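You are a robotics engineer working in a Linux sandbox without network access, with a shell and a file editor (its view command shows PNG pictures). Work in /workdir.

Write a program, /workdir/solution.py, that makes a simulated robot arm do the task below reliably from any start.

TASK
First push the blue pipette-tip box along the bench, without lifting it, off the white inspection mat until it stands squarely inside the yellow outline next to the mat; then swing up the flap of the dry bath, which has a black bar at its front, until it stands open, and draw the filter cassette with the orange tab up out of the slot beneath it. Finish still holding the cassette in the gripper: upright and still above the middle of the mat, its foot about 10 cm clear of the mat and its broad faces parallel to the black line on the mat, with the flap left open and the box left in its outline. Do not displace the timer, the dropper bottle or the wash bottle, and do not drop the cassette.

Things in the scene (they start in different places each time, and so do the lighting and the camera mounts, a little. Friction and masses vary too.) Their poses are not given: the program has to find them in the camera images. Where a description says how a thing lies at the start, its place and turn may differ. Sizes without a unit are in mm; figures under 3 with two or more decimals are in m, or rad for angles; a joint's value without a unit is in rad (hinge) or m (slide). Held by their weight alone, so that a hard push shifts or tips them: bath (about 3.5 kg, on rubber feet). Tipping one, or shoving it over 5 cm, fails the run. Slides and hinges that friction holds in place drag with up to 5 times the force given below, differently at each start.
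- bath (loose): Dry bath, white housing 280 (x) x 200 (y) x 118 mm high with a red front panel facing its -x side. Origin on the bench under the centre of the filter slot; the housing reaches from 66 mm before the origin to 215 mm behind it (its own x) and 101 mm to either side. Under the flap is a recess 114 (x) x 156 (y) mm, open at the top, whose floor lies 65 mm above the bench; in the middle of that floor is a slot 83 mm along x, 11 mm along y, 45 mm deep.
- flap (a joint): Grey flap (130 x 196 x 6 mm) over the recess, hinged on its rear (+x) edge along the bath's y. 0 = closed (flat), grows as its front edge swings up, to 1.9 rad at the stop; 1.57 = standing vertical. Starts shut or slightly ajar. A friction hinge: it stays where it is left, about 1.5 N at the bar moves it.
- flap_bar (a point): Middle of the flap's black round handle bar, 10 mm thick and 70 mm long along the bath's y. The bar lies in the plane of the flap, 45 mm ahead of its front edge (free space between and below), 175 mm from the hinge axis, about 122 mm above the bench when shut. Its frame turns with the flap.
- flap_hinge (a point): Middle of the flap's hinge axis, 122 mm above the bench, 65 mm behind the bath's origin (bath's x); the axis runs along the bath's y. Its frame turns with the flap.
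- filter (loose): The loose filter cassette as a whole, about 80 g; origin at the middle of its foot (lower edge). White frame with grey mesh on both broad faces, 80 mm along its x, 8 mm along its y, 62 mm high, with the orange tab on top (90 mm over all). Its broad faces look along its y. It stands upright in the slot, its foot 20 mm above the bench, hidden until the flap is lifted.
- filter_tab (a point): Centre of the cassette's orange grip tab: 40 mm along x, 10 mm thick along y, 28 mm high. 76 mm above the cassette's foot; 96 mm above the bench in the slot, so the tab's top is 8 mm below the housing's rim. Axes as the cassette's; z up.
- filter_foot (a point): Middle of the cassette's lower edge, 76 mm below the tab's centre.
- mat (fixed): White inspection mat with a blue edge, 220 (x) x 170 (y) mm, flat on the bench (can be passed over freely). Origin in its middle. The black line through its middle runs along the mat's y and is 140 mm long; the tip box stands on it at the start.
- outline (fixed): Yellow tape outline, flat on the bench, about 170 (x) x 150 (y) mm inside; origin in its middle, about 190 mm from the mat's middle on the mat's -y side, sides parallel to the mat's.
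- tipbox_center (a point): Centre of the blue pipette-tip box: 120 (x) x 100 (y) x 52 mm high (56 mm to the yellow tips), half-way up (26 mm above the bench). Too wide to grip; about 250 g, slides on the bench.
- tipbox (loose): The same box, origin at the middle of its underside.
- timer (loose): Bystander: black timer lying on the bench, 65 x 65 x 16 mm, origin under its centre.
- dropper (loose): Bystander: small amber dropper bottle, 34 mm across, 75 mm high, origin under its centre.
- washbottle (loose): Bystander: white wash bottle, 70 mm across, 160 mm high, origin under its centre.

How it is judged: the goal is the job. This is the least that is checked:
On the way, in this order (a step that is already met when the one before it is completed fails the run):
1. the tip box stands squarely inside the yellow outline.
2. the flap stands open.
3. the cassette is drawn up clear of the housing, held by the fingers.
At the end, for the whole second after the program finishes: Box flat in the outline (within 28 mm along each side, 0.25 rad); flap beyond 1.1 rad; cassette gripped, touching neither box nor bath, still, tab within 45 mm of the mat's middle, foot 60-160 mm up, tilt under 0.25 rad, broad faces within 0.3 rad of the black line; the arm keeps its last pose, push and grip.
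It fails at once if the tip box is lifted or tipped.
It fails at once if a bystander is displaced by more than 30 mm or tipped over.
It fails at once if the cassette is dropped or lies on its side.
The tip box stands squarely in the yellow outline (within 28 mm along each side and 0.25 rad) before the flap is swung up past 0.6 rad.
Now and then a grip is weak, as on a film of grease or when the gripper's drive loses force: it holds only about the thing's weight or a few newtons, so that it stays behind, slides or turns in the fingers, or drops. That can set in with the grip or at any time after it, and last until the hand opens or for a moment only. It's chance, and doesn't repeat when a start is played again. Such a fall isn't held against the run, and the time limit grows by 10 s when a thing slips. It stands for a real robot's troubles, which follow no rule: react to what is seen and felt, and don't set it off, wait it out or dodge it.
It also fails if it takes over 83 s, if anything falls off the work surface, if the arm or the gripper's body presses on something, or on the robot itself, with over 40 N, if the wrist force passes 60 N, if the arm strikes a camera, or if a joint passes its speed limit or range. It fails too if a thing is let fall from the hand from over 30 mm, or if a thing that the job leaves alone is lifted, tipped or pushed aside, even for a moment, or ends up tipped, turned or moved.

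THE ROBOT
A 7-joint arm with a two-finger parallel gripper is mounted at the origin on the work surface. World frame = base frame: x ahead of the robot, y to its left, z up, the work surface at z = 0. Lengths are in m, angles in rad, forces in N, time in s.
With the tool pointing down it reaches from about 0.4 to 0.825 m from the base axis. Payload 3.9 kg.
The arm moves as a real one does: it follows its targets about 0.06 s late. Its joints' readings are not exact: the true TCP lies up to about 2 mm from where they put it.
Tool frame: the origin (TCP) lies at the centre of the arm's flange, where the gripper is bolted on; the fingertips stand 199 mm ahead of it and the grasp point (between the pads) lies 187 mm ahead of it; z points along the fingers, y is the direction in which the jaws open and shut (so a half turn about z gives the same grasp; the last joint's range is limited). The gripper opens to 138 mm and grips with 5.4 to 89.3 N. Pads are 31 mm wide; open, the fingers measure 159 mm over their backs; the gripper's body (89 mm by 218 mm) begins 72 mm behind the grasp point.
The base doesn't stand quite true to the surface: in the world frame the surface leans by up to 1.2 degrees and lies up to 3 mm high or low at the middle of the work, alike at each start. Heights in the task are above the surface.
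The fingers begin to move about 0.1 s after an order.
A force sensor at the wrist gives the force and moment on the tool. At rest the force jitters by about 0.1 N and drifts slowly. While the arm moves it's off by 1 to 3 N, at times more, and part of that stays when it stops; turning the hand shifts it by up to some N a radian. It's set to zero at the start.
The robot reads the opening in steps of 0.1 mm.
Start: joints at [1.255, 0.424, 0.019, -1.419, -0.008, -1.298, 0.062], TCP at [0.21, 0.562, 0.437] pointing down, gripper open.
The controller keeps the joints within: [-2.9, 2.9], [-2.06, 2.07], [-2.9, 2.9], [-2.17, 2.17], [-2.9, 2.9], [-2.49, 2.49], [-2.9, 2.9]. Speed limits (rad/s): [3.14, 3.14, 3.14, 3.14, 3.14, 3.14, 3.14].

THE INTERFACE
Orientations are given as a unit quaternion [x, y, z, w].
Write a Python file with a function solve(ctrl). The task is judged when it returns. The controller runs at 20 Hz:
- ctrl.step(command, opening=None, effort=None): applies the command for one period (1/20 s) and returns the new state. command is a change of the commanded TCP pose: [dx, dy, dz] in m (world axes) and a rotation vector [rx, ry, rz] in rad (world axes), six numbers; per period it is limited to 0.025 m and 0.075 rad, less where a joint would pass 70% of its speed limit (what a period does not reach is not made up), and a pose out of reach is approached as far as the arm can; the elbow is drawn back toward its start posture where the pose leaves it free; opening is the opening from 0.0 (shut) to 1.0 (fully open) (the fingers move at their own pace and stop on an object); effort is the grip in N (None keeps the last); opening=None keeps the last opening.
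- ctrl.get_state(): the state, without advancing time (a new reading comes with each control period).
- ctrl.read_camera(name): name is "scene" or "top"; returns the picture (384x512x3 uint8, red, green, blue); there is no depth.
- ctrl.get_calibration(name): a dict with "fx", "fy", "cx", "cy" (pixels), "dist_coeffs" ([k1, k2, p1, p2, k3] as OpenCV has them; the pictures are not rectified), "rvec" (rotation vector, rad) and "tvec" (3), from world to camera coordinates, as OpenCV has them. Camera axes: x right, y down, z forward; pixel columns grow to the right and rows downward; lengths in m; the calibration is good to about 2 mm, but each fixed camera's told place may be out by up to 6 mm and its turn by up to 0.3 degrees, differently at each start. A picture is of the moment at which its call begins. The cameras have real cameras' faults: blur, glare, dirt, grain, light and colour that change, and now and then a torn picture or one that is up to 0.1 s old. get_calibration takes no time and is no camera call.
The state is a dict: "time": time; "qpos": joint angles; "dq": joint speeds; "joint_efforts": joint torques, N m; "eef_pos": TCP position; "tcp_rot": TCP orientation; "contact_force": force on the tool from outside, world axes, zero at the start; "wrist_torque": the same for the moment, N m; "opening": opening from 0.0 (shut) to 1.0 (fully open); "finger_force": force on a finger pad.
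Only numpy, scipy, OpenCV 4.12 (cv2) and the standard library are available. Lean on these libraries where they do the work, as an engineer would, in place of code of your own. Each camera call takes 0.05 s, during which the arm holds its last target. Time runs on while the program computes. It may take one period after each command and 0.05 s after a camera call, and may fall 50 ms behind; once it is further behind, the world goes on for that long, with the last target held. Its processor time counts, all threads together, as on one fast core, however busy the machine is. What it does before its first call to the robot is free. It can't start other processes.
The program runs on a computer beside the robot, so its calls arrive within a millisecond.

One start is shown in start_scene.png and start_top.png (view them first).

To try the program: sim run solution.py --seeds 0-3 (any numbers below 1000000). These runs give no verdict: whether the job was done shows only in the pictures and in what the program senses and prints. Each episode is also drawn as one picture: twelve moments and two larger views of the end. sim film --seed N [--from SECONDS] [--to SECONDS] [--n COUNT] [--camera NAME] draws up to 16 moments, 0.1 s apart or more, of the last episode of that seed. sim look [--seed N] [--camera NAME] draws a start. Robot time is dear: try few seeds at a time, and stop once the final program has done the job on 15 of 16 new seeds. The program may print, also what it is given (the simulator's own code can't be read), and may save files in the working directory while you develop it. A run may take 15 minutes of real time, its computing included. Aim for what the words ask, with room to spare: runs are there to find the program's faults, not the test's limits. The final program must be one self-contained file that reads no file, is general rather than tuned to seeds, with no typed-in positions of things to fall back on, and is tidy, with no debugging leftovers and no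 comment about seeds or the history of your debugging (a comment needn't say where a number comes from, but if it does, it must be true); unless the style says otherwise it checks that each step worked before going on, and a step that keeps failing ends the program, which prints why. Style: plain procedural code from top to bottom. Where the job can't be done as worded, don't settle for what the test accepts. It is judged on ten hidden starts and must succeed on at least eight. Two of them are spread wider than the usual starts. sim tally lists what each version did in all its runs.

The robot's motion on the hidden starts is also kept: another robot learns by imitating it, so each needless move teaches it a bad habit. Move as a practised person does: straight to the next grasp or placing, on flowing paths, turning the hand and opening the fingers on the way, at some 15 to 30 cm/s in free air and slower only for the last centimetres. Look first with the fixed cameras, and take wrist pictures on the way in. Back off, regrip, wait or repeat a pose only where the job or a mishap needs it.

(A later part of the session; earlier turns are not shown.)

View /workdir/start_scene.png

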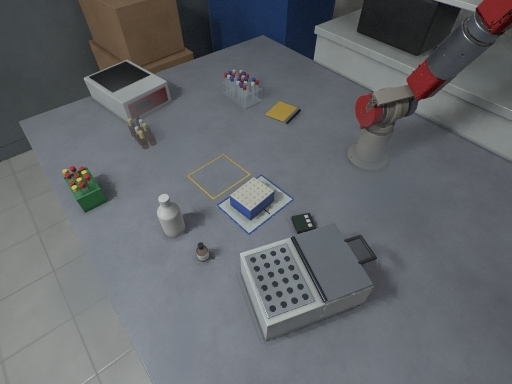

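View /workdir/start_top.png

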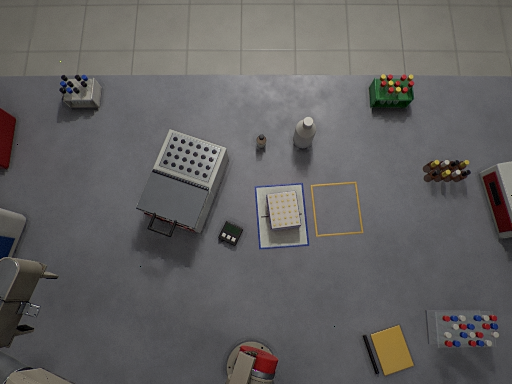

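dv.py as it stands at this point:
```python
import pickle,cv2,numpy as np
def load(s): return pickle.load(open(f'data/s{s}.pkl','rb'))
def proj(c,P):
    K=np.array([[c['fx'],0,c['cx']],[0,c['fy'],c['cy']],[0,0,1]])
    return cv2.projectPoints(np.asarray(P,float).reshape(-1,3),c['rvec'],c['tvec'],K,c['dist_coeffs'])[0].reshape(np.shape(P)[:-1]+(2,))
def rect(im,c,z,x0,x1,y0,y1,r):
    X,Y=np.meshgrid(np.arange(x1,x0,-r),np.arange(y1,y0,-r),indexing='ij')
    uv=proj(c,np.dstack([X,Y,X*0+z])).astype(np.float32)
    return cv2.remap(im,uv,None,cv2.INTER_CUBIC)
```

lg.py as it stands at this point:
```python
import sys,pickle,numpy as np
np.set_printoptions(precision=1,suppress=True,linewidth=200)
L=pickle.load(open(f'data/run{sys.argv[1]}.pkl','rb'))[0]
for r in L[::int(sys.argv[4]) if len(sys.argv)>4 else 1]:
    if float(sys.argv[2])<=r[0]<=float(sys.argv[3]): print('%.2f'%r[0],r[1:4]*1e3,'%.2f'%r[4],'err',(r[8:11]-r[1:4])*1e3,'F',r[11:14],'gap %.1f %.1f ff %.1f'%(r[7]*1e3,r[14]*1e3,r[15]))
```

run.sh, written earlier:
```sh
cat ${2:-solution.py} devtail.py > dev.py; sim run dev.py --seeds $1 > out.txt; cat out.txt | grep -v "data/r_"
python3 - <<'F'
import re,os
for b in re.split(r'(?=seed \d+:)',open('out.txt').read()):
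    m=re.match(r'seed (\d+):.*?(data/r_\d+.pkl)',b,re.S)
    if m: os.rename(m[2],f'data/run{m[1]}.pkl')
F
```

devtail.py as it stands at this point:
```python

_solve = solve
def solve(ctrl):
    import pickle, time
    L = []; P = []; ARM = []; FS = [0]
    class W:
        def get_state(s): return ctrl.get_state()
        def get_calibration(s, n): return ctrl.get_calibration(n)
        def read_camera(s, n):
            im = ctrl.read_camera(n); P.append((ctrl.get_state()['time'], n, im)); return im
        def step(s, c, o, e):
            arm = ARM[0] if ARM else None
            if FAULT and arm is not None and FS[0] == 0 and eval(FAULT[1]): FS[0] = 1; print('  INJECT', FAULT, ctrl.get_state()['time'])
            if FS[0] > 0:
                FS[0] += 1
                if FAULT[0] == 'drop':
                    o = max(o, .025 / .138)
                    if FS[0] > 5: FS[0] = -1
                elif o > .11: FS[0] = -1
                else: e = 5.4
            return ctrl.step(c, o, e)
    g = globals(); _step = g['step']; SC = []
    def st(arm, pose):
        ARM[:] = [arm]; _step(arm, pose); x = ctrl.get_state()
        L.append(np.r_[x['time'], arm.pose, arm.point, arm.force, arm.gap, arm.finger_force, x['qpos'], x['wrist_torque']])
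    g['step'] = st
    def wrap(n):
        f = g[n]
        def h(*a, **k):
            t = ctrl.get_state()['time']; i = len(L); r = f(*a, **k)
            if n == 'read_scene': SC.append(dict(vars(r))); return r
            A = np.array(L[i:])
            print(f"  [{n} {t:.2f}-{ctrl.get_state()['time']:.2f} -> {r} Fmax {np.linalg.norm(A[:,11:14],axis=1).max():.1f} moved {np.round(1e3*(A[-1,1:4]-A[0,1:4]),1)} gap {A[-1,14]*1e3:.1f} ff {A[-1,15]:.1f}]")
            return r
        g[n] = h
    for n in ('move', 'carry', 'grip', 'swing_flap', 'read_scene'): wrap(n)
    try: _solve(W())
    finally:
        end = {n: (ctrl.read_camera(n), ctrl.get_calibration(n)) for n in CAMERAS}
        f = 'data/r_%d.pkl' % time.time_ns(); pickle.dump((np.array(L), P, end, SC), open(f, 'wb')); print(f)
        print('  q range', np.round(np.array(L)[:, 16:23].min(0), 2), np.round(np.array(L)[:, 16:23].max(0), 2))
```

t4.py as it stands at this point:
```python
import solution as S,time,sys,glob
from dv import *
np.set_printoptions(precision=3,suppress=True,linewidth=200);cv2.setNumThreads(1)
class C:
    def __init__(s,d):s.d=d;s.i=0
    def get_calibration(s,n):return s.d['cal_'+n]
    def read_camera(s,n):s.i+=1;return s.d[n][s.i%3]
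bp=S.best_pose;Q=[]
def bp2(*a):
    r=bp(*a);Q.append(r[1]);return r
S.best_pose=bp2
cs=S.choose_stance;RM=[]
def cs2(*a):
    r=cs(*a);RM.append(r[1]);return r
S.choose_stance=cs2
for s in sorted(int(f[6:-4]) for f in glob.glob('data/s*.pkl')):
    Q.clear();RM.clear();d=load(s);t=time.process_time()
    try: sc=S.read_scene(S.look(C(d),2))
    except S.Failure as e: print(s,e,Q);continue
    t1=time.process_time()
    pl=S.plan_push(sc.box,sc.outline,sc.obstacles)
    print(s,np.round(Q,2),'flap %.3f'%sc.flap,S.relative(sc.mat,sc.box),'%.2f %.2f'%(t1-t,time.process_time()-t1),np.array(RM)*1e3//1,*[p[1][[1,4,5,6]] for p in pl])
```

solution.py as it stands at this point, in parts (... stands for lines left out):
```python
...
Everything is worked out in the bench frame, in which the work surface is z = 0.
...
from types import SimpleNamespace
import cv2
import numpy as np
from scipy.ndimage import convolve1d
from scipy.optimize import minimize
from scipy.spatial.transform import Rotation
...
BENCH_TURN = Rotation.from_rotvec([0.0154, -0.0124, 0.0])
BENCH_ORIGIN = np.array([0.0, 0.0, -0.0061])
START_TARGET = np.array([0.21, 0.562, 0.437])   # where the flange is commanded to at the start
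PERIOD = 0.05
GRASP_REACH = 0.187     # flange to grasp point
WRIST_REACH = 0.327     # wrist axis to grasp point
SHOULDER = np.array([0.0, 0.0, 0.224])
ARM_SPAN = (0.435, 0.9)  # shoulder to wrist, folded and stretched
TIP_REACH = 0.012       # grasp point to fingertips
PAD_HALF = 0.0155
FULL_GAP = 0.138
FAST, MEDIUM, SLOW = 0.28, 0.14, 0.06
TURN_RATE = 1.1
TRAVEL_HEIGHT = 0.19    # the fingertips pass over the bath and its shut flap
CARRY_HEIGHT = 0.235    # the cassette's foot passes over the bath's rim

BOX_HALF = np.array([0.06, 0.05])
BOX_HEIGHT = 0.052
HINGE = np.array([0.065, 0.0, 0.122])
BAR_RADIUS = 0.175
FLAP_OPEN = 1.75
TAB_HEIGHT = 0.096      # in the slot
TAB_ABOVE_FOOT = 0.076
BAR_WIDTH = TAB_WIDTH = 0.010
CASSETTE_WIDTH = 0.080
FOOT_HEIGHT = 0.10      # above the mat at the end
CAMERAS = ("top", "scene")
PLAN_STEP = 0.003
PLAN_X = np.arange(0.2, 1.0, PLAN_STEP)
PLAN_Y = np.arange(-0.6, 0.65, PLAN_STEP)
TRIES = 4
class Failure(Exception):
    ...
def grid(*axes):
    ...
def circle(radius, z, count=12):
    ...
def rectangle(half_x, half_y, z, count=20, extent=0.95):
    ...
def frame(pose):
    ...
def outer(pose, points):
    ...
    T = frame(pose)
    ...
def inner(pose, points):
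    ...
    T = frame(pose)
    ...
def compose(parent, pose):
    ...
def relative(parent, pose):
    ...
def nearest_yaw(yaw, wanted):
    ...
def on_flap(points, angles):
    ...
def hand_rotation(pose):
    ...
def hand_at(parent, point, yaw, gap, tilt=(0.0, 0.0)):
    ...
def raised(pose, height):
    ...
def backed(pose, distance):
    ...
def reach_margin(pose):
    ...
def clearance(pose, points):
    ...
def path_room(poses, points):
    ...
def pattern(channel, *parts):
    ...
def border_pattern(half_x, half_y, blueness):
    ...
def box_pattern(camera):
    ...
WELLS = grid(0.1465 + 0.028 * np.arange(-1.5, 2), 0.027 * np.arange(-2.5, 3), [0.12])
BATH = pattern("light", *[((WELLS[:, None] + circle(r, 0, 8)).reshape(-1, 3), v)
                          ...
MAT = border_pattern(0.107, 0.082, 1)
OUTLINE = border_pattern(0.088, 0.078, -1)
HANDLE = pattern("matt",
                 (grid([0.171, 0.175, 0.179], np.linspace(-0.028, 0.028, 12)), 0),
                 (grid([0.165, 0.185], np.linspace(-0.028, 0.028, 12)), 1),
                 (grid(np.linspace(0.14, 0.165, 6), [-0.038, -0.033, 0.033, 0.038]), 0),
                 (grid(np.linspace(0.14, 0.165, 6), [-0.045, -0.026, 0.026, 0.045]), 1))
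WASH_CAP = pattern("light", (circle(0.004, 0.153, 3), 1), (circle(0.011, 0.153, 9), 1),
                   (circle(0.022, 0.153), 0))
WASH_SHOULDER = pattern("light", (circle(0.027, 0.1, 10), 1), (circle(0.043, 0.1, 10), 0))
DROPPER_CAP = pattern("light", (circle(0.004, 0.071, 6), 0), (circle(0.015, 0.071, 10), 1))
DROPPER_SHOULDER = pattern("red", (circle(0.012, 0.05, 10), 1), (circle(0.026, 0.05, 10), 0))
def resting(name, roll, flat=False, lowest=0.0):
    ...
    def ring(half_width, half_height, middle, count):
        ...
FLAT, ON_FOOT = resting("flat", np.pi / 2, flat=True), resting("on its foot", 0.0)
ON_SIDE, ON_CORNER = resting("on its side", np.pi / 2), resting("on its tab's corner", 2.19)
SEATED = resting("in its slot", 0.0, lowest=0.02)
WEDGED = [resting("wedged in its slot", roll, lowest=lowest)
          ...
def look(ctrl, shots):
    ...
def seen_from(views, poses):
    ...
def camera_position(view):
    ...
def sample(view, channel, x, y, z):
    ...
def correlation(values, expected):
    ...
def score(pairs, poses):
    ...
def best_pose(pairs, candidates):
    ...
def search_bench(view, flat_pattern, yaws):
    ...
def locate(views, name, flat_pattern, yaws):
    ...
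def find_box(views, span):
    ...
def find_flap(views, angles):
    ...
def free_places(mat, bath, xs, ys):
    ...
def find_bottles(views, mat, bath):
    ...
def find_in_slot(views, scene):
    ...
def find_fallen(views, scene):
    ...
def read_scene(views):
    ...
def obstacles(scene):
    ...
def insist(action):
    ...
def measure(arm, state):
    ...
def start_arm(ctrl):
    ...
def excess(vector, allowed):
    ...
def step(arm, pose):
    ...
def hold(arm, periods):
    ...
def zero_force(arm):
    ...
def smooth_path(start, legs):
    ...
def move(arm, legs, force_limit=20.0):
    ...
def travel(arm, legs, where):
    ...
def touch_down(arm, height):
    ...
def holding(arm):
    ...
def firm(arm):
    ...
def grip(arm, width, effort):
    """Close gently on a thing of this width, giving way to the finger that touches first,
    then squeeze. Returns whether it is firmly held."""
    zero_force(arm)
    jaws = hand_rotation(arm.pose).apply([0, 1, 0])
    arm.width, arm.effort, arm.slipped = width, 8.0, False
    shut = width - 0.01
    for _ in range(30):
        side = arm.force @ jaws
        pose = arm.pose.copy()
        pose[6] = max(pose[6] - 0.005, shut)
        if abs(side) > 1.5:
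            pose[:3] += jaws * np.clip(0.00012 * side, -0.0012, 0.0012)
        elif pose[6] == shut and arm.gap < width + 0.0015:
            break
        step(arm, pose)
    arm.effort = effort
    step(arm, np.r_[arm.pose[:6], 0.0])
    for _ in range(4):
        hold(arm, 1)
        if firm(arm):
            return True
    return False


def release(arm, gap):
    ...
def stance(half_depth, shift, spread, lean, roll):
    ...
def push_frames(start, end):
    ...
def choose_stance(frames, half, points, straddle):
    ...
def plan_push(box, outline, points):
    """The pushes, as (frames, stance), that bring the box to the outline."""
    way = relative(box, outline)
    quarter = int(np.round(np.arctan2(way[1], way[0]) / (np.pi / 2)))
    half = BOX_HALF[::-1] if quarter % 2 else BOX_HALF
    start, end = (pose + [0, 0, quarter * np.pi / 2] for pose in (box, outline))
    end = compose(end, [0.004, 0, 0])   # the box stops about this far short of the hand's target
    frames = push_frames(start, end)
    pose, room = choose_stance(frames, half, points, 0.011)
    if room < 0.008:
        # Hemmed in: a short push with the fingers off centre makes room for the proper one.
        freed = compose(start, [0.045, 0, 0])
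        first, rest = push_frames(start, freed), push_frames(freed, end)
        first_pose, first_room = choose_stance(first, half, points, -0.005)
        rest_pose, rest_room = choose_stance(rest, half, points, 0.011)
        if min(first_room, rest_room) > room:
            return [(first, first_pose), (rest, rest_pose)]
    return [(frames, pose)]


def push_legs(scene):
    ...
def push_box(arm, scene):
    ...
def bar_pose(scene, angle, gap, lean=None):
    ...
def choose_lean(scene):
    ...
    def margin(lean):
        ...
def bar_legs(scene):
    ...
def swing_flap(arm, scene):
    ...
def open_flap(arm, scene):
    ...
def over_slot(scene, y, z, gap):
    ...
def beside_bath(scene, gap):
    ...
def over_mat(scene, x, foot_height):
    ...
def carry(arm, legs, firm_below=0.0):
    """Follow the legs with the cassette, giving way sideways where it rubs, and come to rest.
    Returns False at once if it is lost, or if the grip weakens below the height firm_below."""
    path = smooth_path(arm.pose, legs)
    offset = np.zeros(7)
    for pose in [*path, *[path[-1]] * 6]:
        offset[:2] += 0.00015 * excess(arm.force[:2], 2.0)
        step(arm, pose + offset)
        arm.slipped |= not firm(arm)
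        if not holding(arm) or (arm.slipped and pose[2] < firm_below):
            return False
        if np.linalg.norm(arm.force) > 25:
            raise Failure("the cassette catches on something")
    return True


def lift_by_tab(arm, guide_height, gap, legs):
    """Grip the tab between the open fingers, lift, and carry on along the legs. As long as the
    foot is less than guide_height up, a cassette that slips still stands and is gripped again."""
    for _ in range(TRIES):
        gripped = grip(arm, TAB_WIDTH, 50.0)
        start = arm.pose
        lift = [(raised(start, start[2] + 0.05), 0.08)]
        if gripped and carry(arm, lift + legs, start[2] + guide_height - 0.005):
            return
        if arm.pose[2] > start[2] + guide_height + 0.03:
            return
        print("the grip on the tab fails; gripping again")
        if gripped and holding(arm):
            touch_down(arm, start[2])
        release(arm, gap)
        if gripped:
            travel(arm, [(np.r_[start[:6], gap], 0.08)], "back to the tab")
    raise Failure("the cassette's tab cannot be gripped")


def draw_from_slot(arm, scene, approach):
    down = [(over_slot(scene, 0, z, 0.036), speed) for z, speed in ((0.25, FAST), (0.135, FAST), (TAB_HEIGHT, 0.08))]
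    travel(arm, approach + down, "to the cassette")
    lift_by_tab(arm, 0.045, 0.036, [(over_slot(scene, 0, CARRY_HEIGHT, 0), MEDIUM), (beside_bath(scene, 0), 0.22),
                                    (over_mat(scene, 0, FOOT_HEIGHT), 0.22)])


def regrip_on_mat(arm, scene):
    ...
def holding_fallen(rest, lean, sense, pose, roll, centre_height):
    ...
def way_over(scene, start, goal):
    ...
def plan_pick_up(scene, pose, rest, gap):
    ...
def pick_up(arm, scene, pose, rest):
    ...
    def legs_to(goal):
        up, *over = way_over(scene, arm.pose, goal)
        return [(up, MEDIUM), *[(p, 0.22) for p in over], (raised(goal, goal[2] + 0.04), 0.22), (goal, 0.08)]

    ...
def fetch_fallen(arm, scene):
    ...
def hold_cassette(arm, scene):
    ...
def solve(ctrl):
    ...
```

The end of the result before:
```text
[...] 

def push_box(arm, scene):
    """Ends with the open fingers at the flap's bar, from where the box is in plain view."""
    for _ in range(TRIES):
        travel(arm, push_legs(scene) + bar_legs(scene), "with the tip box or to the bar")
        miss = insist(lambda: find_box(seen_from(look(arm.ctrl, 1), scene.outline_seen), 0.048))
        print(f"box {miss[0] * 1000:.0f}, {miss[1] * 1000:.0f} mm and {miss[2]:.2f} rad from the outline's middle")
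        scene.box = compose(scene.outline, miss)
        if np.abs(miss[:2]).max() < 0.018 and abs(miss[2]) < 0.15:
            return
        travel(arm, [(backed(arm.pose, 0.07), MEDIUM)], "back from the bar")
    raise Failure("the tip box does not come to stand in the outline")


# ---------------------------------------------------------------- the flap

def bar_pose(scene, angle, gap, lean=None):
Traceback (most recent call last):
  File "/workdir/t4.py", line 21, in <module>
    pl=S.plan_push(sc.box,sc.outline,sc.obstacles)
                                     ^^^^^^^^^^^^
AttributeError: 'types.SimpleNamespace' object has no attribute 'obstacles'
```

```bash
cd /workdir; python3 - <<'E'
s=open('solution.py').read()
s=s.replace("np.clip(0.00012 * side,","np.clip(0.0002 * side,")
s=s.replace('''            return [(first, first_pose), (rest, rest_pose)]
    return [(frames, pose)]''','''            return [(first, first_pose), (rest, rest_pose)]
    if room < -0.008:
        raise Failure("there is no room for the hand behind the tip box")
    return [(frames, pose)]''')
s=s.replace('''    lift_by_tab(arm, 0.045, 0.036, [(over_slot(scene, 0, CARRY_HEIGHT, 0), MEDIUM), (beside_bath(scene, 0), 0.22),
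                                    (over_mat(scene, 0, FOOT_HEIGHT), 0.22)])
''','''    beside, goal = beside_bath(scene, 0), over_mat(scene, 0, FOOT_HEIGHT)
    nearly = goal + (beside - goal) * 0.025 / np.linalg.norm((beside - goal)[:3])
    lift_by_tab(arm, 0.045, 0.036, [(over_slot(scene, 0, CARRY_HEIGHT, 0), MEDIUM),
                                    (beside, CARRY), (nearly, CARRY), (goal, SLOW)])
''')
s=s.replace("FAST, MEDIUM, SLOW = 0.28, 0.14, 0.06","FAST, CARRY, MEDIUM, SLOW = 0.28, 0.22, 0.14, 0.06").replace("(p, 0.22)","(p, CARRY)").replace("+ 0.04), 0.22)","+ 0.04), CARRY)")
open('solution.py','w').write(s)
t=open('devtail.py').read()
t=t.replace("    try: _solve(W())\n","""    try:
        _solve(W())
        from scipy.spatial.transform import Rotation as Ro
        X = [ctrl.get_state()] + [ctrl.step(np.zeros(6)) for _ in range(20)]
        G = np.array([x['eef_pos'] + Ro.from_quat(x['tcp_rot']).apply([0, 0, .23]) for x in X])
        print('  after: mm/s', np.int32(np.linalg.norm(np.diff(G, axis=0), axis=1) * 2e4), 'ff', min(x['finger_force'] for x in X).__round__(1))
""");open('devtail.py','w').write(t)
E
cat > t4.py <<'E'
import solution as S,time,sys,glob
from dv import *
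np.set_printoptions(precision=3,suppress=True,linewidth=200);cv2.setNumThreads(1)
class C:
    def __init__(s,d):s.d=d;s.i=0
    def get_calibration(s,n):return s.d['cal_'+n]
    def read_camera(s,n):s.i+=1;return s.d[n][s.i%3]
    def get_state(s):return s.d['state']
for s in sorted(int(f[6:-4]) for f in glob.glob('data/s*.pkl')):
    c=C(load(s));sc=S.read_scene(S.look(c,2));sc.lean=S.choose_lean(sc);arm=S.start_arm(c)
    path=S.smooth_path(arm.pose,S.push_legs(sc)+S.bar_legs(sc));O=S.obstacles(sc)
    cl=np.array([S.clearance(p,O) for p in path[:-18]]);rm=np.array([S.reach_margin(p) for p in path])
    sc.flap=1.75;O=S.obstacles(sc)
    ab=S.backed(S.bar_pose(sc,1.75,.038),.045)
    p2=S.smooth_path(S.bar_pose(sc,1.75,.038),[(ab,.14),(S.hand_at(sc.bath,[.02,0,ab[2]-.02],.6,.036),.28)]+[(S.over_slot(sc,0,z,.036),v) for z,v in((.25,.28),(.135,.28),(.096,.08),(.235,.14))]+[(S.beside_bath(sc,.01),.22),(S.over_mat(sc,0,.1),.22)])
    c2=np.array([S.clearance(p,O) for p in p2]);r2=min(map(S.reach_margin,p2))
    cas=min(np.linalg.norm(S.outer([p[0],p[1],p[3]],S.grid([-.04,0,.04],[0],[p[2]-.076,p[2]-.04]))[:,None]-sc.bottles,axis=2).min() for p in p2[-50:])
    print(s,'push clr %.0f @%d/%d reach %.0f lean %.1f | cassette clr %.0f @%d, later %.0f reach %.0f, to bottles %.0f'%(cl.min()*1e3,cl.argmin(),len(path),rm.min()*1e3,sc.lean,c2.min()*1e3,c2.argmin(),c2[20:].min()*1e3,r2*1e3,cas*1e3))
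E
python3 t4.py
bash run.sh 15 "('drop','arm.effort==50 and arm.pose[2]>.17')" | tail -n +8;  bash run.sh 100-103 | grep -v "\[\(move\|grip\|swing\|carry\).* True\|drawn"
```

```text
0 push clr 43 @149/171 reach 88 lean 0.0 | cassette clr 8 @18, later 13 reach 88, to bottles 161
1 push clr 44 @148/167 reach 124 lean 0.0 | cassette clr 8 @18, later 13 reach 50, to bottles 104
2 push clr 25 @87/188 reach 125 lean 0.0 | cassette clr 8 @18, later 13 reach 64, to bottles 107
3 push clr 40 @72/168 reach 117 lean 0.0 | cassette clr 8 @18, later 13 reach 55, to bottles 95
4 push clr 41 @142/165 reach 28 lean 0.0 | cassette clr 8 @18, later 13 reach 80, to bottles 188
5 push clr 11 @51/157 reach 29 lean 0.0 | cassette clr 8 @18, later 13 reach 99, to bottles 162
6 push clr 45 @169/188 reach 48 lean 0.0 | cassette clr 8 @18, later 13 reach 118, to bottles 223
7 push clr 44 @166/185 reach 42 lean 0.0 | cassette clr 8 @18, later 13 reach 60, to bottles 123
8 push clr 44 @151/170 reach 86 lean 0.0 | cassette clr 8 @18, later 13 reach 110, to bottles 169
9 push clr 43 @158/177 reach 54 lean 0.0 | cassette clr 8 @18, later 13 reach 102, to bottles 220
10 push clr 38 @61/167 reach 155 lean 0.0 | cassette clr 8 @18, later 13 reach 82, to bottles 150
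11 push clr 45 @175/194 reach 17 lean 0.0 | cassette clr 8 @18, later 13 reach 87, to bottles 208
12 push clr 42 @151/174 reach 49 lean 0.0 | cassette clr 8 @18, later 13 reach 100, to bottles 199
13 push clr 13 @66/198 reach 163 lean 0.0 | cassette clr 8 @18, later 12 reach 62, to bottles 65
14 push clr 8 @54/164 reach 37 lean 0.0 | cassette clr 8 @18, later 13 reach 128, to bottles 135
15 push clr 43 @170/189 reach 95 lean 0.0 | cassette clr 8 @18, later 13 reach 128, to bottles 170
16 push clr 20 @110/181 reach 47 lean 0.0 | cassette clr 8 @18, later 13 reach 133, to bottles 96
17 push clr 44 @141/168 reach 98 lean 0.0 | cassette clr 8 @18, later 13 reach 89, to bottles 93
18 push clr 44 @163/182 reach 23 lean 0.0 | cassette clr 8 @18, later 13 reach 55, to bottles 265
19 push clr 23 @83/178 reach 117 lean 0.0 | cassette clr 8 @18, later 11 reach 121, to bottles 125
20 push clr 40 @91/197 reach 96 lean 0.0 | cassette clr 8 @18, later 13 reach 128, to bottles 135
21 push clr 43 @173/196 reach 96 lean 0.0 | cassette clr 8 @18, later 13 reach 92, to bottles 123
22 push clr 43 @176/195 reach 90 lean 0.0 | cassette clr 8 @18, later 13 reach 83, to bottles 161
23 push clr 43 @160/179 reach 80 lean 0.0 | cassette clr 8 @18, later 13 reach 115, to bottles 175
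      [grip 16.87-17.52 -> True Fmax 2.8 moved [-0.1 -0.3  0. ] gap 9.8 ff 50.0]
      INJECT ('drop', 'arm.effort==50 and arm.pose[2]>.17') 18.4667
      [carry 17.52-18.62 -> False Fmax 2.3 moved [ 0.   0.1 88.4] gap 15.7 ff 0.0]
    the cassette is not in the fingers; looking for it
      [move 18.62-21.87 -> True Fmax 3.8 moved [ 109.6 -716.5   50.2] gap 35.9 ff 0.0]
    the cassette rests wedged in its slot
      [move 22.29-26.99 -> True Fmax 4.1 moved [-132.7  723.3 -124.1] gap 40.1 ff 0.0]
      [grip 26.99-27.64 -> True Fmax 1.1 moved [0. 0. 0.] gap 9.8 ff 60.0]
      [carry 27.64-34.44 -> True Fmax 3.4 moved [  83.2 -446.3   65. ] gap 9.8 ff 60.0]
    done: the cassette is held above the mat
      after: mm/s [8 7 6 5 3 2 2 1 1 0 0 0 0 0 0 0 0 0 0 1] ff 60.0
      q range [-0.56  0.02 -0.56 -2.02 -0.43 -1.49 -2.1 ] [ 1.25  0.67  0.38 -1.07  0.15 -0.73  1.45]
seed 15 drawn, picture: /workdir/pics/film_59_15.png
1 run
seed 100: ran (23.0 s, 0.4 s of it while the program computed)
  peaks (forces smoothed over 0.04 s; joint_speed as a share of its limit): {'wrist_N': 6.32, 'joint_speed': 0.35}
    box -2, -6 mm and 0.01 rad from the outline's middle
    done: the cassette is held above the mat
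      after: mm/s [9 2 0 1 2 1 1 0 0 0 0 0 0 0 0 0 0 0 0 0] ff 50.0
      q range [-0.11  0.19 -0.31 -1.99 -0.06 -1.65 -1.98] [ 1.25  0.68  0.11 -0.8   0.17 -0.67  1.43]
seed 101: ran (22.96 s, 0.41 s of it while the program computed)
  peaks (forces smoothed over 0.04 s; joint_speed as a share of its limit): {'wrist_N': 8.9, 'joint_speed': 0.36}
    box -0, -1 mm and 0.01 rad from the outline's middle
    done: the cassette is held above the mat
      after: mm/s [14 24 10  7  8  7  4  3  2  1  1  0  0  0  0  0  0  0  0  0] ff 50.0
      q range [-0.3   0.13 -0.33 -2.   -0.03 -1.58 -2.15] [ 1.25  0.6   0.07 -0.97  0.21 -0.67  1.27]
seed 102: ran (23.02 s, 0.42 s of it while the program computed)
  peaks (forces smoothed over 0.04 s; joint_speed as a share of its limit): {'wrist_N': 6.95, 'joint_speed': 0.46}
    box 3, 1 mm and 0.03 rad from the outline's middle
    done: the cassette is held above the mat
      after: mm/s [5 4 2 2 2 2 2 1 1 1 1 1 1 1 1 1 1 1 1 1] ff 50.0
      q range [-0.26  0.15 -0.27 -1.98 -0.02 -1.52 -2.14] [ 1.25  0.62  0.09 -1.12  0.17 -0.69  0.24]
seed 103: ran (28.37 s, 0.42 s of it while the program computed)
  peaks (forces smoothed over 0.04 s; joint_speed as a share of its limit): {'wrist_N': 9.31, 'joint_speed': 0.41}
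    box -3, 2 mm and 0.02 rad from the outline's middle
    the grip has weakened; gripping anew on the mat
      [move 21.67-23.17 -> False Fmax 12.0 moved [  0.    0.  -28.7] gap 9.8 ff 50.0]
    done: the cassette is held above the mat
      after: mm/s [1 0 0 1 1 1 7 5 1 1 0 0 0 0 0 0 0 0 3 0] ff 50.0
      q range [-0.17  0.24 -0.21 -1.92 -0.07 -1.65 -1.83] [ 1.25  0.68  0.12 -0.81  0.13 -0.71  0.36]
4 run
```

```bash
cd /workdir; python3 - <<'E'
import pickle,numpy as np
np.set_printoptions(precision=2,suppress=True,linewidth=200)
L=pickle.load(open('data/run103.pkl','rb'))[0]
k=np.where((L[:,0]>17)&(L[:,0]<21)&(L[:,15]<45))[0]
for r in L[k[0]-1:k[-1]+2]:print('%.2f'%r[0],r[1:4]*1e3,r[11:14],'%.2f %.1f'%(r[14]*1e3,r[15]))
s=open('solution.py').read()
a=s.index("    path = smooth_path(arm.pose, legs)\n    offset");b=s.index("def lift_by_tab")
s=s[:a]+'''    path = smooth_path(arm.pose, legs)
    offset, trail = np.zeros(7), []
    for pose in [*path, *[path[-1]] * 30]:
        offset[:2] += 0.00015 * excess(arm.force[:2], 2.0)
        step(arm, pose + offset)
        arm.slipped |= not firm(arm)
        if not holding(arm) or (arm.slipped and pose[2] < firm_below):
            return False
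        if np.linalg.norm(arm.force) > 25:
            raise Failure("the cassette catches on something")
        trail.append(arm.point)
        off_target = np.linalg.norm(arm.point - arm.pose[:3])
        if len(trail) >= len(path) + 4 and np.ptp(trail[-5:], axis=0).max() < 0.0007 and off_target < 0.0015:
            break
    return True


'''+s[b:]
open('solution.py','w').write(s)
E
python3 lg.py 103 22.8 25.5 2; sed -n '1,135p' solution.py; sed -n '/^# -* the flap/,/^def way_over/p' solution.py; awk 'length>120' solution.py
```

View /workdir/pics/film_59_15.png

```text
18.07 [593.36 172.55 234.96] [ 0.57 -0.1  -1.3 ] 9.81 50.0
18.12 [594.01 162.05 234.77] [-0.32  0.2  -1.22] 9.95 37.5
18.17 [594.08 152.22 234.29] [ 0.08 -0.68  0.06] 9.95 8.3
18.22 [593.33 143.33 233.41] [ 0.78 -0.27 -0.6 ] 9.81 50.0
22.87 [503.3 -12.   81. ] 1.55 err [-0.   0.5  1.2] F [-0.2  0.2  0.2] gap 0.0 9.8 ff 50.0
22.97 [503.3 -12.   78.5] 1.55 err [-0.1  0.5  1.2] F [-0.2 -0.1  0.6] gap 0.0 9.8 ff 50.0
23.07 [503.3 -12.   76.1] 1.55 err [-0.1  0.5  1.1] F [0.  0.5 0. ] gap 0.0 9.8 ff 50.0
23.17 [503.3 -12.   77.3] 1.55 err [ 0.   0.5 -0.4] F [-0.8  1.1 11.9] gap 0.0 9.8 ff 50.0
23.27 [503.3 -12.   77.3] 1.55 err [-0.1  0.5 -0.4] F [-0.3  0.9  9.3] gap 19.0 9.9 ff 20.0
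23.37 [503.3 -12.   77.3] 1.55 err [-0.2  0.5 -0.8] F [-0.2 -0.2  1.2] gap 19.0 17.5 ff 0.0
23.47 [503.3 -12.   77.2] 1.55 err [-0.4  0.5 -1.1] F [-0.2  0.1 -0.2] gap 19.0 18.8 ff 0.0
23.57 [503.3 -12.   76.8] 1.55 err [-0.6  0.5 -0.7] F [ 0.2  0.1 -0.3] gap 19.0 19.0 ff 0.0
23.67 [503.3 -12.   76.3] 1.55 err [-0.8  0.5  0.1] F [0.2 0.  0.8] gap 19.0 19.0 ff 0.0
23.77 [503.3 -12.   76. ] 1.55 err [-1.2  0.5  0.3] F [0.2 0.4 1.1] gap 19.0 19.0 ff 0.0
23.87 [503.3 -12.   76. ] 1.55 err [-1.5  0.5  0.1] F [0.  0.1 1. ] gap 19.0 19.0 ff 0.0
23.97 [503.3 -12.   76. ] 1.55 err [-1.7  0.5 -0.2] F [-0.3 -0.  -0.1] gap 14.0 19.0 ff 0.0
24.07 [503.3 -12.   76. ] 1.55 err [-1.4  0.5 -0.3] F [-0. -0. -0.] gap 4.0 16.0 ff 0.0
24.17 [503.3 -12.   76. ] 1.55 err [-1.3  0.5 -0.4] F [ 0.2 -0.  -0.5] gap 0.0 9.9 ff 8.0
24.27 [503.3 -12.   76. ] 1.55 err [-1.3  0.5 -0.4] F [-0.   0.1  1.1] gap 0.0 9.8 ff 50.0
24.37 [503.3 -12.   76.4] 1.55 err [-1.3  0.5 -0.8] F [-0.   0.1  1.1] gap 0.0 9.8 ff 50.0
24.47 [503.3 -12.   78.9] 1.55 err [-1.4  0.5 -3.3] F [-0.1  0.  -1. ] gap 0.0 9.8 ff 50.0
24.57 [503.3 -12.   84.4] 1.55 err [-2.4  0.4 -7.4] F [-0.2 -0.2 -2.4] gap 0.0 9.8 ff 50.0
24.67 [503.3 -12.   92. ] 1.55 err [-2.2  0.5 -8. ] F [-0.   0.2 -1.4] gap 0.0 9.8 ff 50.0
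24.77 [503.3 -12.  100. ] 1.55 err [-1.   0.6 -6.5] F [-0.6  0.6 -0.9] gap 0.0 9.8 ff 50.0
24.87 [503.3 -12.  108. ] 1.55 err [-0.6  0.8 -5.3] F [-0.   0.4 -0.7] gap 0.0 9.8 ff 50.0
24.97 [503.3 -12.  116.2] 1.55 err [-0.5  1.  -4.8] F [ 0.3  0.2 -1. ] gap 0.0 9.8 ff 50.0
25.07 [503.3 -12.  125.6] 1.55 err [-0.5  1.1 -5.2] F [-0.5  0.  -1.5] gap 0.0 9.8 ff 50.0
25.17 [503.3 -12.  137.2] 1.55 err [-0.5  0.9 -6.2] F [-0.1  0.4 -1.4] gap 0.0 9.8 ff 50.0
25.27 [503.3 -12.  150.5] 1.55 err [-0.4  0.8 -6.8] F [-0.4 -0.1 -0.4] gap 0.0 9.8 ff 50.0
25.37 [503.3 -12.  163.2] 1.55 err [-0.2  0.7 -5.9] F [0.2 0.  0.4] gap 0.0 9.8 ff 50.0
25.47 [503.3 -12.  171.9] 1.55 err [ 0.   0.6 -3.2] F [-0.5 -0.4  0.4] gap 0.0 9.8 ff 50.0
"""Push the tip box into its outline, open the dry bath's flap and hold its filter over the mat.

Everything is worked out in the bench frame, in which the work surface is z = 0.
A thing's pose is (x, y, yaw). A hand pose is (x, y, z, yaw, tilt x, tilt y, gap): the grasp
point, the hand's turn about the vertical, its tilt as a rotation vector, and the jaws' gap.
"""
from types import SimpleNamespace

import cv2
import numpy as np
from scipy.ndimage import convolve1d
from scipy.optimize import minimize
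from scipy.spatial.transform import Rotation

# The bench in the robot's frame, measured by touching it with the fingertips.
BENCH_TURN = Rotation.from_rotvec([0.0154, -0.0124, 0.0])
BENCH_ORIGIN = np.array([0.0, 0.0, -0.0061])

START_TARGET = np.array([0.21, 0.562, 0.437])   # where the flange is commanded to at the start
PERIOD = 0.05
GRASP_REACH = 0.187     # flange to grasp point
WRIST_REACH = 0.327     # wrist axis to grasp point
SHOULDER = np.array([0.0, 0.0, 0.224])
ARM_SPAN = (0.435, 0.9)  # shoulder to wrist, folded and stretched
TIP_REACH = 0.012       # grasp point to fingertips
PAD_HALF = 0.0155
FULL_GAP = 0.138
FAST, CARRY, MEDIUM, SLOW = 0.28, 0.22, 0.14, 0.06
TURN_RATE = 1.1
TRAVEL_HEIGHT = 0.19    # the fingertips pass over the bath and its shut flap
CARRY_HEIGHT = 0.235    # the cassette's foot passes over the bath's rim

BOX_HALF = np.array([0.06, 0.05])
BOX_HEIGHT = 0.052
HINGE = np.array([0.065, 0.0, 0.122])
BAR_RADIUS = 0.175
FLAP_OPEN = 1.75
TAB_HEIGHT = 0.096      # in the slot
TAB_ABOVE_FOOT = 0.076
BAR_WIDTH = TAB_WIDTH = 0.010
CASSETTE_WIDTH = 0.080
FOOT_HEIGHT = 0.10      # above the mat at the end

CAMERAS = ("top", "scene")
PLAN_STEP = 0.003
PLAN_X = np.arange(0.2, 1.0, PLAN_STEP)
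PLAN_Y = np.arange(-0.6, 0.65, PLAN_STEP)
TRIES = 4


class Failure(Exception):
    """A step cannot be done; the message says why."""


# ---------------------------------------------------------------- geometry

def grid(*axes):
    return np.stack(np.meshgrid(*axes, indexing="ij"), axis=-1).reshape(-1, len(axes))


def circle(radius, z, count=12):
    a = np.arange(count) * 2 * np.pi / count
    return np.c_[radius * np.cos(a), radius * np.sin(a), np.full(count, z)]


def rectangle(half_x, half_y, z, count=20, extent=0.95):
    t = np.linspace(-extent, extent, count)
    return np.vstack([grid(t * half_x, [-half_y, half_y], [z]),
                      grid([-half_x, half_x], t * half_y, [z])])


def frame(pose):
    c, s = np.cos(pose[2]), np.sin(pose[2])
    return np.array([[c, -s, 0, pose[0]], [s, c, 0, pose[1]], [0, 0, 1, 0], [0, 0, 0, 1.0]])


def outer(pose, points):
    """Points given in a thing's frame, in the frame that its pose is given in."""
    T = frame(pose)
    return np.asarray(points) @ T[:3, :3].T + T[:3, 3]


def inner(pose, points):
    """The inverse of outer."""
    T = frame(pose)
    return (np.asarray(points) - T[:3, 3]) @ T[:3, :3]


def compose(parent, pose):
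    return np.r_[outer(parent, [pose[0], pose[1], 0])[:2], parent[2] + pose[2]]


def relative(parent, pose):
    return np.r_[inner(parent, [pose[0], pose[1], 0])[:2], pose[2] - parent[2]]


def nearest_yaw(yaw, wanted):
    """Of the hand's turns that give the same grasp as yaw, the one nearest to wanted."""
    return yaw + np.pi * np.round((wanted - yaw) / np.pi)


def on_flap(points, angles):
    """Points (distance from the hinge, y) of the flap in the bath's frame, for each angle."""
    a = np.atleast_1d(angles)[:, None]
    r, y = np.asarray(points, float).T
    return HINGE + np.stack([-r * np.cos(a), y + 0 * a, r * np.sin(a)], axis=-1)


def hand_rotation(pose):
    return Rotation.from_rotvec([pose[4], pose[5], 0]) * Rotation.from_euler("xz", [np.pi, pose[3]])


def hand_at(parent, point, yaw, gap, tilt=(0.0, 0.0)):
    """A hand pose from one given in a thing's frame."""
    return np.r_[outer(parent, point), parent[2] + yaw, frame(parent)[:2, :2] @ tilt, gap]


def raised(pose, height):
    return np.r_[pose[:2], height, pose[3:]]


def backed(pose, distance):
    """A hand pose drawn back along its fingers."""
    return np.r_[pose[:3] - hand_rotation(pose).apply([0, 0, distance]), pose[3:]]


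def reach_margin(pose):
    """How far the wrist is from folding the elbow to its limit or stretching it out."""
    wrist = BENCH_TURN.apply(backed(pose, WRIST_REACH)[:3]) + BENCH_ORIGIN
    span = np.linalg.norm(wrist - SHOULDER)
    return min(span - ARM_SPAN[0], ARM_SPAN[1] - span)


def clearance(pose, points):
    """How near the hand comes to the points: two fingers, the body and its bracket as boxes."""
# ---------------------------------------------------------------- the flap

def bar_pose(scene, angle, gap, lean=None):
    """The hand across the bar, which lies a little deeper in the fingers than the grasp point."""
    tilt = (0.0, scene.lean if lean is None else lean)
    return backed(hand_at(scene.bath, on_flap([[BAR_RADIUS, 0]], angle)[0, 0], np.pi / 2, gap, tilt), -0.007)


def choose_lean(scene):
    """The hand stays upright at the bar unless an end of the swing is then out of easy reach."""
    def margin(lean):
        ends = bar_pose(scene, scene.flap, 0, lean), backed(bar_pose(scene, FLAP_OPEN, 0, lean), 0.045)
        return min(0.02, *map(reach_margin, ends))
    return max([0.0, -0.1, 0.1, -0.2, 0.2, -0.3, 0.3], key=margin)


def bar_legs(scene):
    pose = bar_pose(scene, scene.flap, 0.038)
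    return [(backed(pose, 0.07), FAST), (backed(pose, 0.025), MEDIUM), (pose, 0.08)]


def swing_flap(arm, scene):
    """Carry the gripped bar round the hinge, giving way to all force but that along the arc.
    Returns whether it stayed in the fingers to the end."""
    arc = smooth_path(np.r_[BAR_RADIUS * scene.flap, np.zeros(6)],
                      [(np.r_[BAR_RADIUS * FLAP_OPEN, np.zeros(6)], 0.13)])[:, 0] / BAR_RADIUS
    offset = arm.pose - bar_pose(scene, scene.flap, 0.0)
    for angle in arc:
        along = frame(scene.bath)[:3, :3] @ [np.sin(angle), 0, np.cos(angle)]
        drag = -arm.force @ along
        offset[:3] += np.clip(0.0001 * (arm.force + drag * along), -0.0015, 0.0015)
        step(arm, bar_pose(scene, angle, 0.0) + offset)
        scene.flap = angle
        if not holding(arm):
            return False
        if np.linalg.norm(arm.force) > 25:
            return angle > FLAP_OPEN - 0.15
    return True


def open_flap(arm, scene):
    for _ in range(TRIES):
        aimed = arm.pose[:2]
        gripped = grip(arm, BAR_WIDTH, 22.0)
        if gripped:
            scene.bath[:2] += arm.pose[:2] - aimed
        opened = gripped and swing_flap(arm, scene)
        weak = not gripped and holding(arm)
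        release(arm, 0.038)
        if opened:
            return
        if weak:
            print("the grip on the bar is weak; gripping again")
            continue
        print("the bar is lost; looking for it")
        above = backed(arm.pose, 0.05)
        aside = hand_at(scene.bath, [-0.03, -0.2, max(above[2], TRAVEL_HEIGHT)], np.pi / 2, 0.038)
        travel(arm, [(above, MEDIUM), (aside, FAST)], "aside from the flap")
        angles = np.arange(0, min(scene.flap + 0.3, 1.9), 0.005)
        scene.flap = insist(lambda: find_flap(seen_from(look(arm.ctrl, 2), scene.bath_seen), angles))
        travel(arm, bar_legs(scene), "to the bar")
    raise Failure("the flap cannot be swung open")


# ---------------------------------------------------------------- the cassette

def over_slot(scene, y, z, gap):
    return hand_at(scene.bath, [0, y, z], 0.0, gap)


def beside_bath(scene, gap):
    """Out of the flap's way on the mat's side, high enough for the cassette to pass the rim."""
    return over_slot(scene, 0.13 * np.sign(relative(scene.bath, scene.mat)[1]), CARRY_HEIGHT, gap)


def over_mat(scene, x, foot_height):
    """Holding the cassette by its tab, with the broad faces along the black line."""
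    yaw = nearest_yaw(np.pi / 2, scene.bath[2] - scene.mat[2])
    return hand_at(scene.mat, [x, 0, foot_height + TAB_ABOVE_FOOT], yaw, 0.0)


def carry(arm, legs, firm_below=0.0):
    """Follow the legs with the cassette, giving way sideways where it rubs, and come to rest.
    Returns False at once if it is lost, or if the grip weakens below the height firm_below."""
    path = smooth_path(arm.pose, legs)
    offset, trail = np.zeros(7), []
    for pose in [*path, *[path[-1]] * 30]:
        offset[:2] += 0.00015 * excess(arm.force[:2], 2.0)
        step(arm, pose + offset)
        arm.slipped |= not firm(arm)
        if not holding(arm) or (arm.slipped and pose[2] < firm_below):
            return False
        if np.linalg.norm(arm.force) > 25:
            raise Failure("the cassette catches on something")
        trail.append(arm.point)
        off_target = np.linalg.norm(arm.point - arm.pose[:3])
        if len(trail) >= len(path) + 4 and np.ptp(trail[-5:], axis=0).max() < 0.0007 and off_target < 0.0015:
            break
    return True


def lift_by_tab(arm, guide_height, gap, legs):
    """Grip the tab between the open fingers, lift, and carry on along the legs. As long as the
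    foot is less than guide_height up, a cassette that slips still stands and is gripped again."""
    for _ in range(TRIES):
        gripped = grip(arm, TAB_WIDTH, 50.0)
        start = arm.pose
        lift = [(raised(start, start[2] + 0.05), 0.08)]
        if gripped and carry(arm, lift + legs, start[2] + guide_height - 0.005):
            return
        if arm.pose[2] > start[2] + guide_height + 0.03:
            return
        print("the grip on the tab fails; gripping again")
        if gripped and holding(arm):
            touch_down(arm, start[2])
        release(arm, gap)
        if gripped:
            travel(arm, [(np.r_[start[:6], gap], 0.08)], "back to the tab")
    raise Failure("the cassette's tab cannot be gripped")


def draw_from_slot(arm, scene, approach):
    down = [(over_slot(scene, 0, z, 0.036), speed) for z, speed in ((0.25, FAST), (0.135, FAST), (TAB_HEIGHT, 0.08))]
    travel(arm, approach + down, "to the cassette")
    beside, goal = beside_bath(scene, 0), over_mat(scene, 0, FOOT_HEIGHT)
    nearly = goal + (beside - goal) * 0.025 / np.linalg.norm((beside - goal)[:3])
    lift_by_tab(arm, 0.045, 0.036, [(over_slot(scene, 0, CARRY_HEIGHT, 0), MEDIUM),
                                    (beside, CARRY), (nearly, CARRY), (goal, SLOW)])


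def regrip_on_mat(arm, scene):
    """Stand the cassette on the mat, where the barely opened fingers keep it from toppling."""
    points = obstacles(scene)
    spots = [over_mat(scene, x, 0.0) for x in (0.0, -0.03, 0.03, -0.06)]
    spot = max(spots, key=lambda pose: min(0.015, path_room([arm.pose, pose], points)))
    if not carry(arm, [(raised(spot, spot[2] + 0.03), MEDIUM)]):
        return
    touch_down(arm, spot[2] - 0.003)
    release(arm, 0.019)
    travel(arm, [(np.r_[spot[:6], 0.019], SLOW)], "down the tab")
    lift_by_tab(arm, 0.01, 0.019, [(over_mat(scene, 0, FOOT_HEIGHT), MEDIUM)])


def holding_fallen(rest, lean, sense, pose, roll, centre_height):
    """The hand that took the fallen cassette leaning toward its tab, with its own x along
    (sense 1) or against (-1) the cassette's, once that is moved to a pose, roll and height."""
    if rest is FLAT:
        point = [0.005, 0, TIP_REACH * np.cos(lean) + PAD_HALF * abs(np.sin(lean)) - rest.centre[2]]
    else:
        point = rest.tab - rest.centre if rest.roll < 0.5 else [-0.008, 0, 0.016]
    point = Rotation.from_euler("y", roll - rest.roll).apply(point) + [0, 0, centre_height]
    hand = hand_at(pose, point, 0.0 if sense > 0 else np.pi, 0.0, (0.0, lean + roll - rest.roll))
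    heading = np.arctan2(hand[1], hand[0])
    hand[3] = heading + (hand[3] - heading + np.pi) % (2 * np.pi) - np.pi
    return hand


def way_over(scene, start, goal):
```

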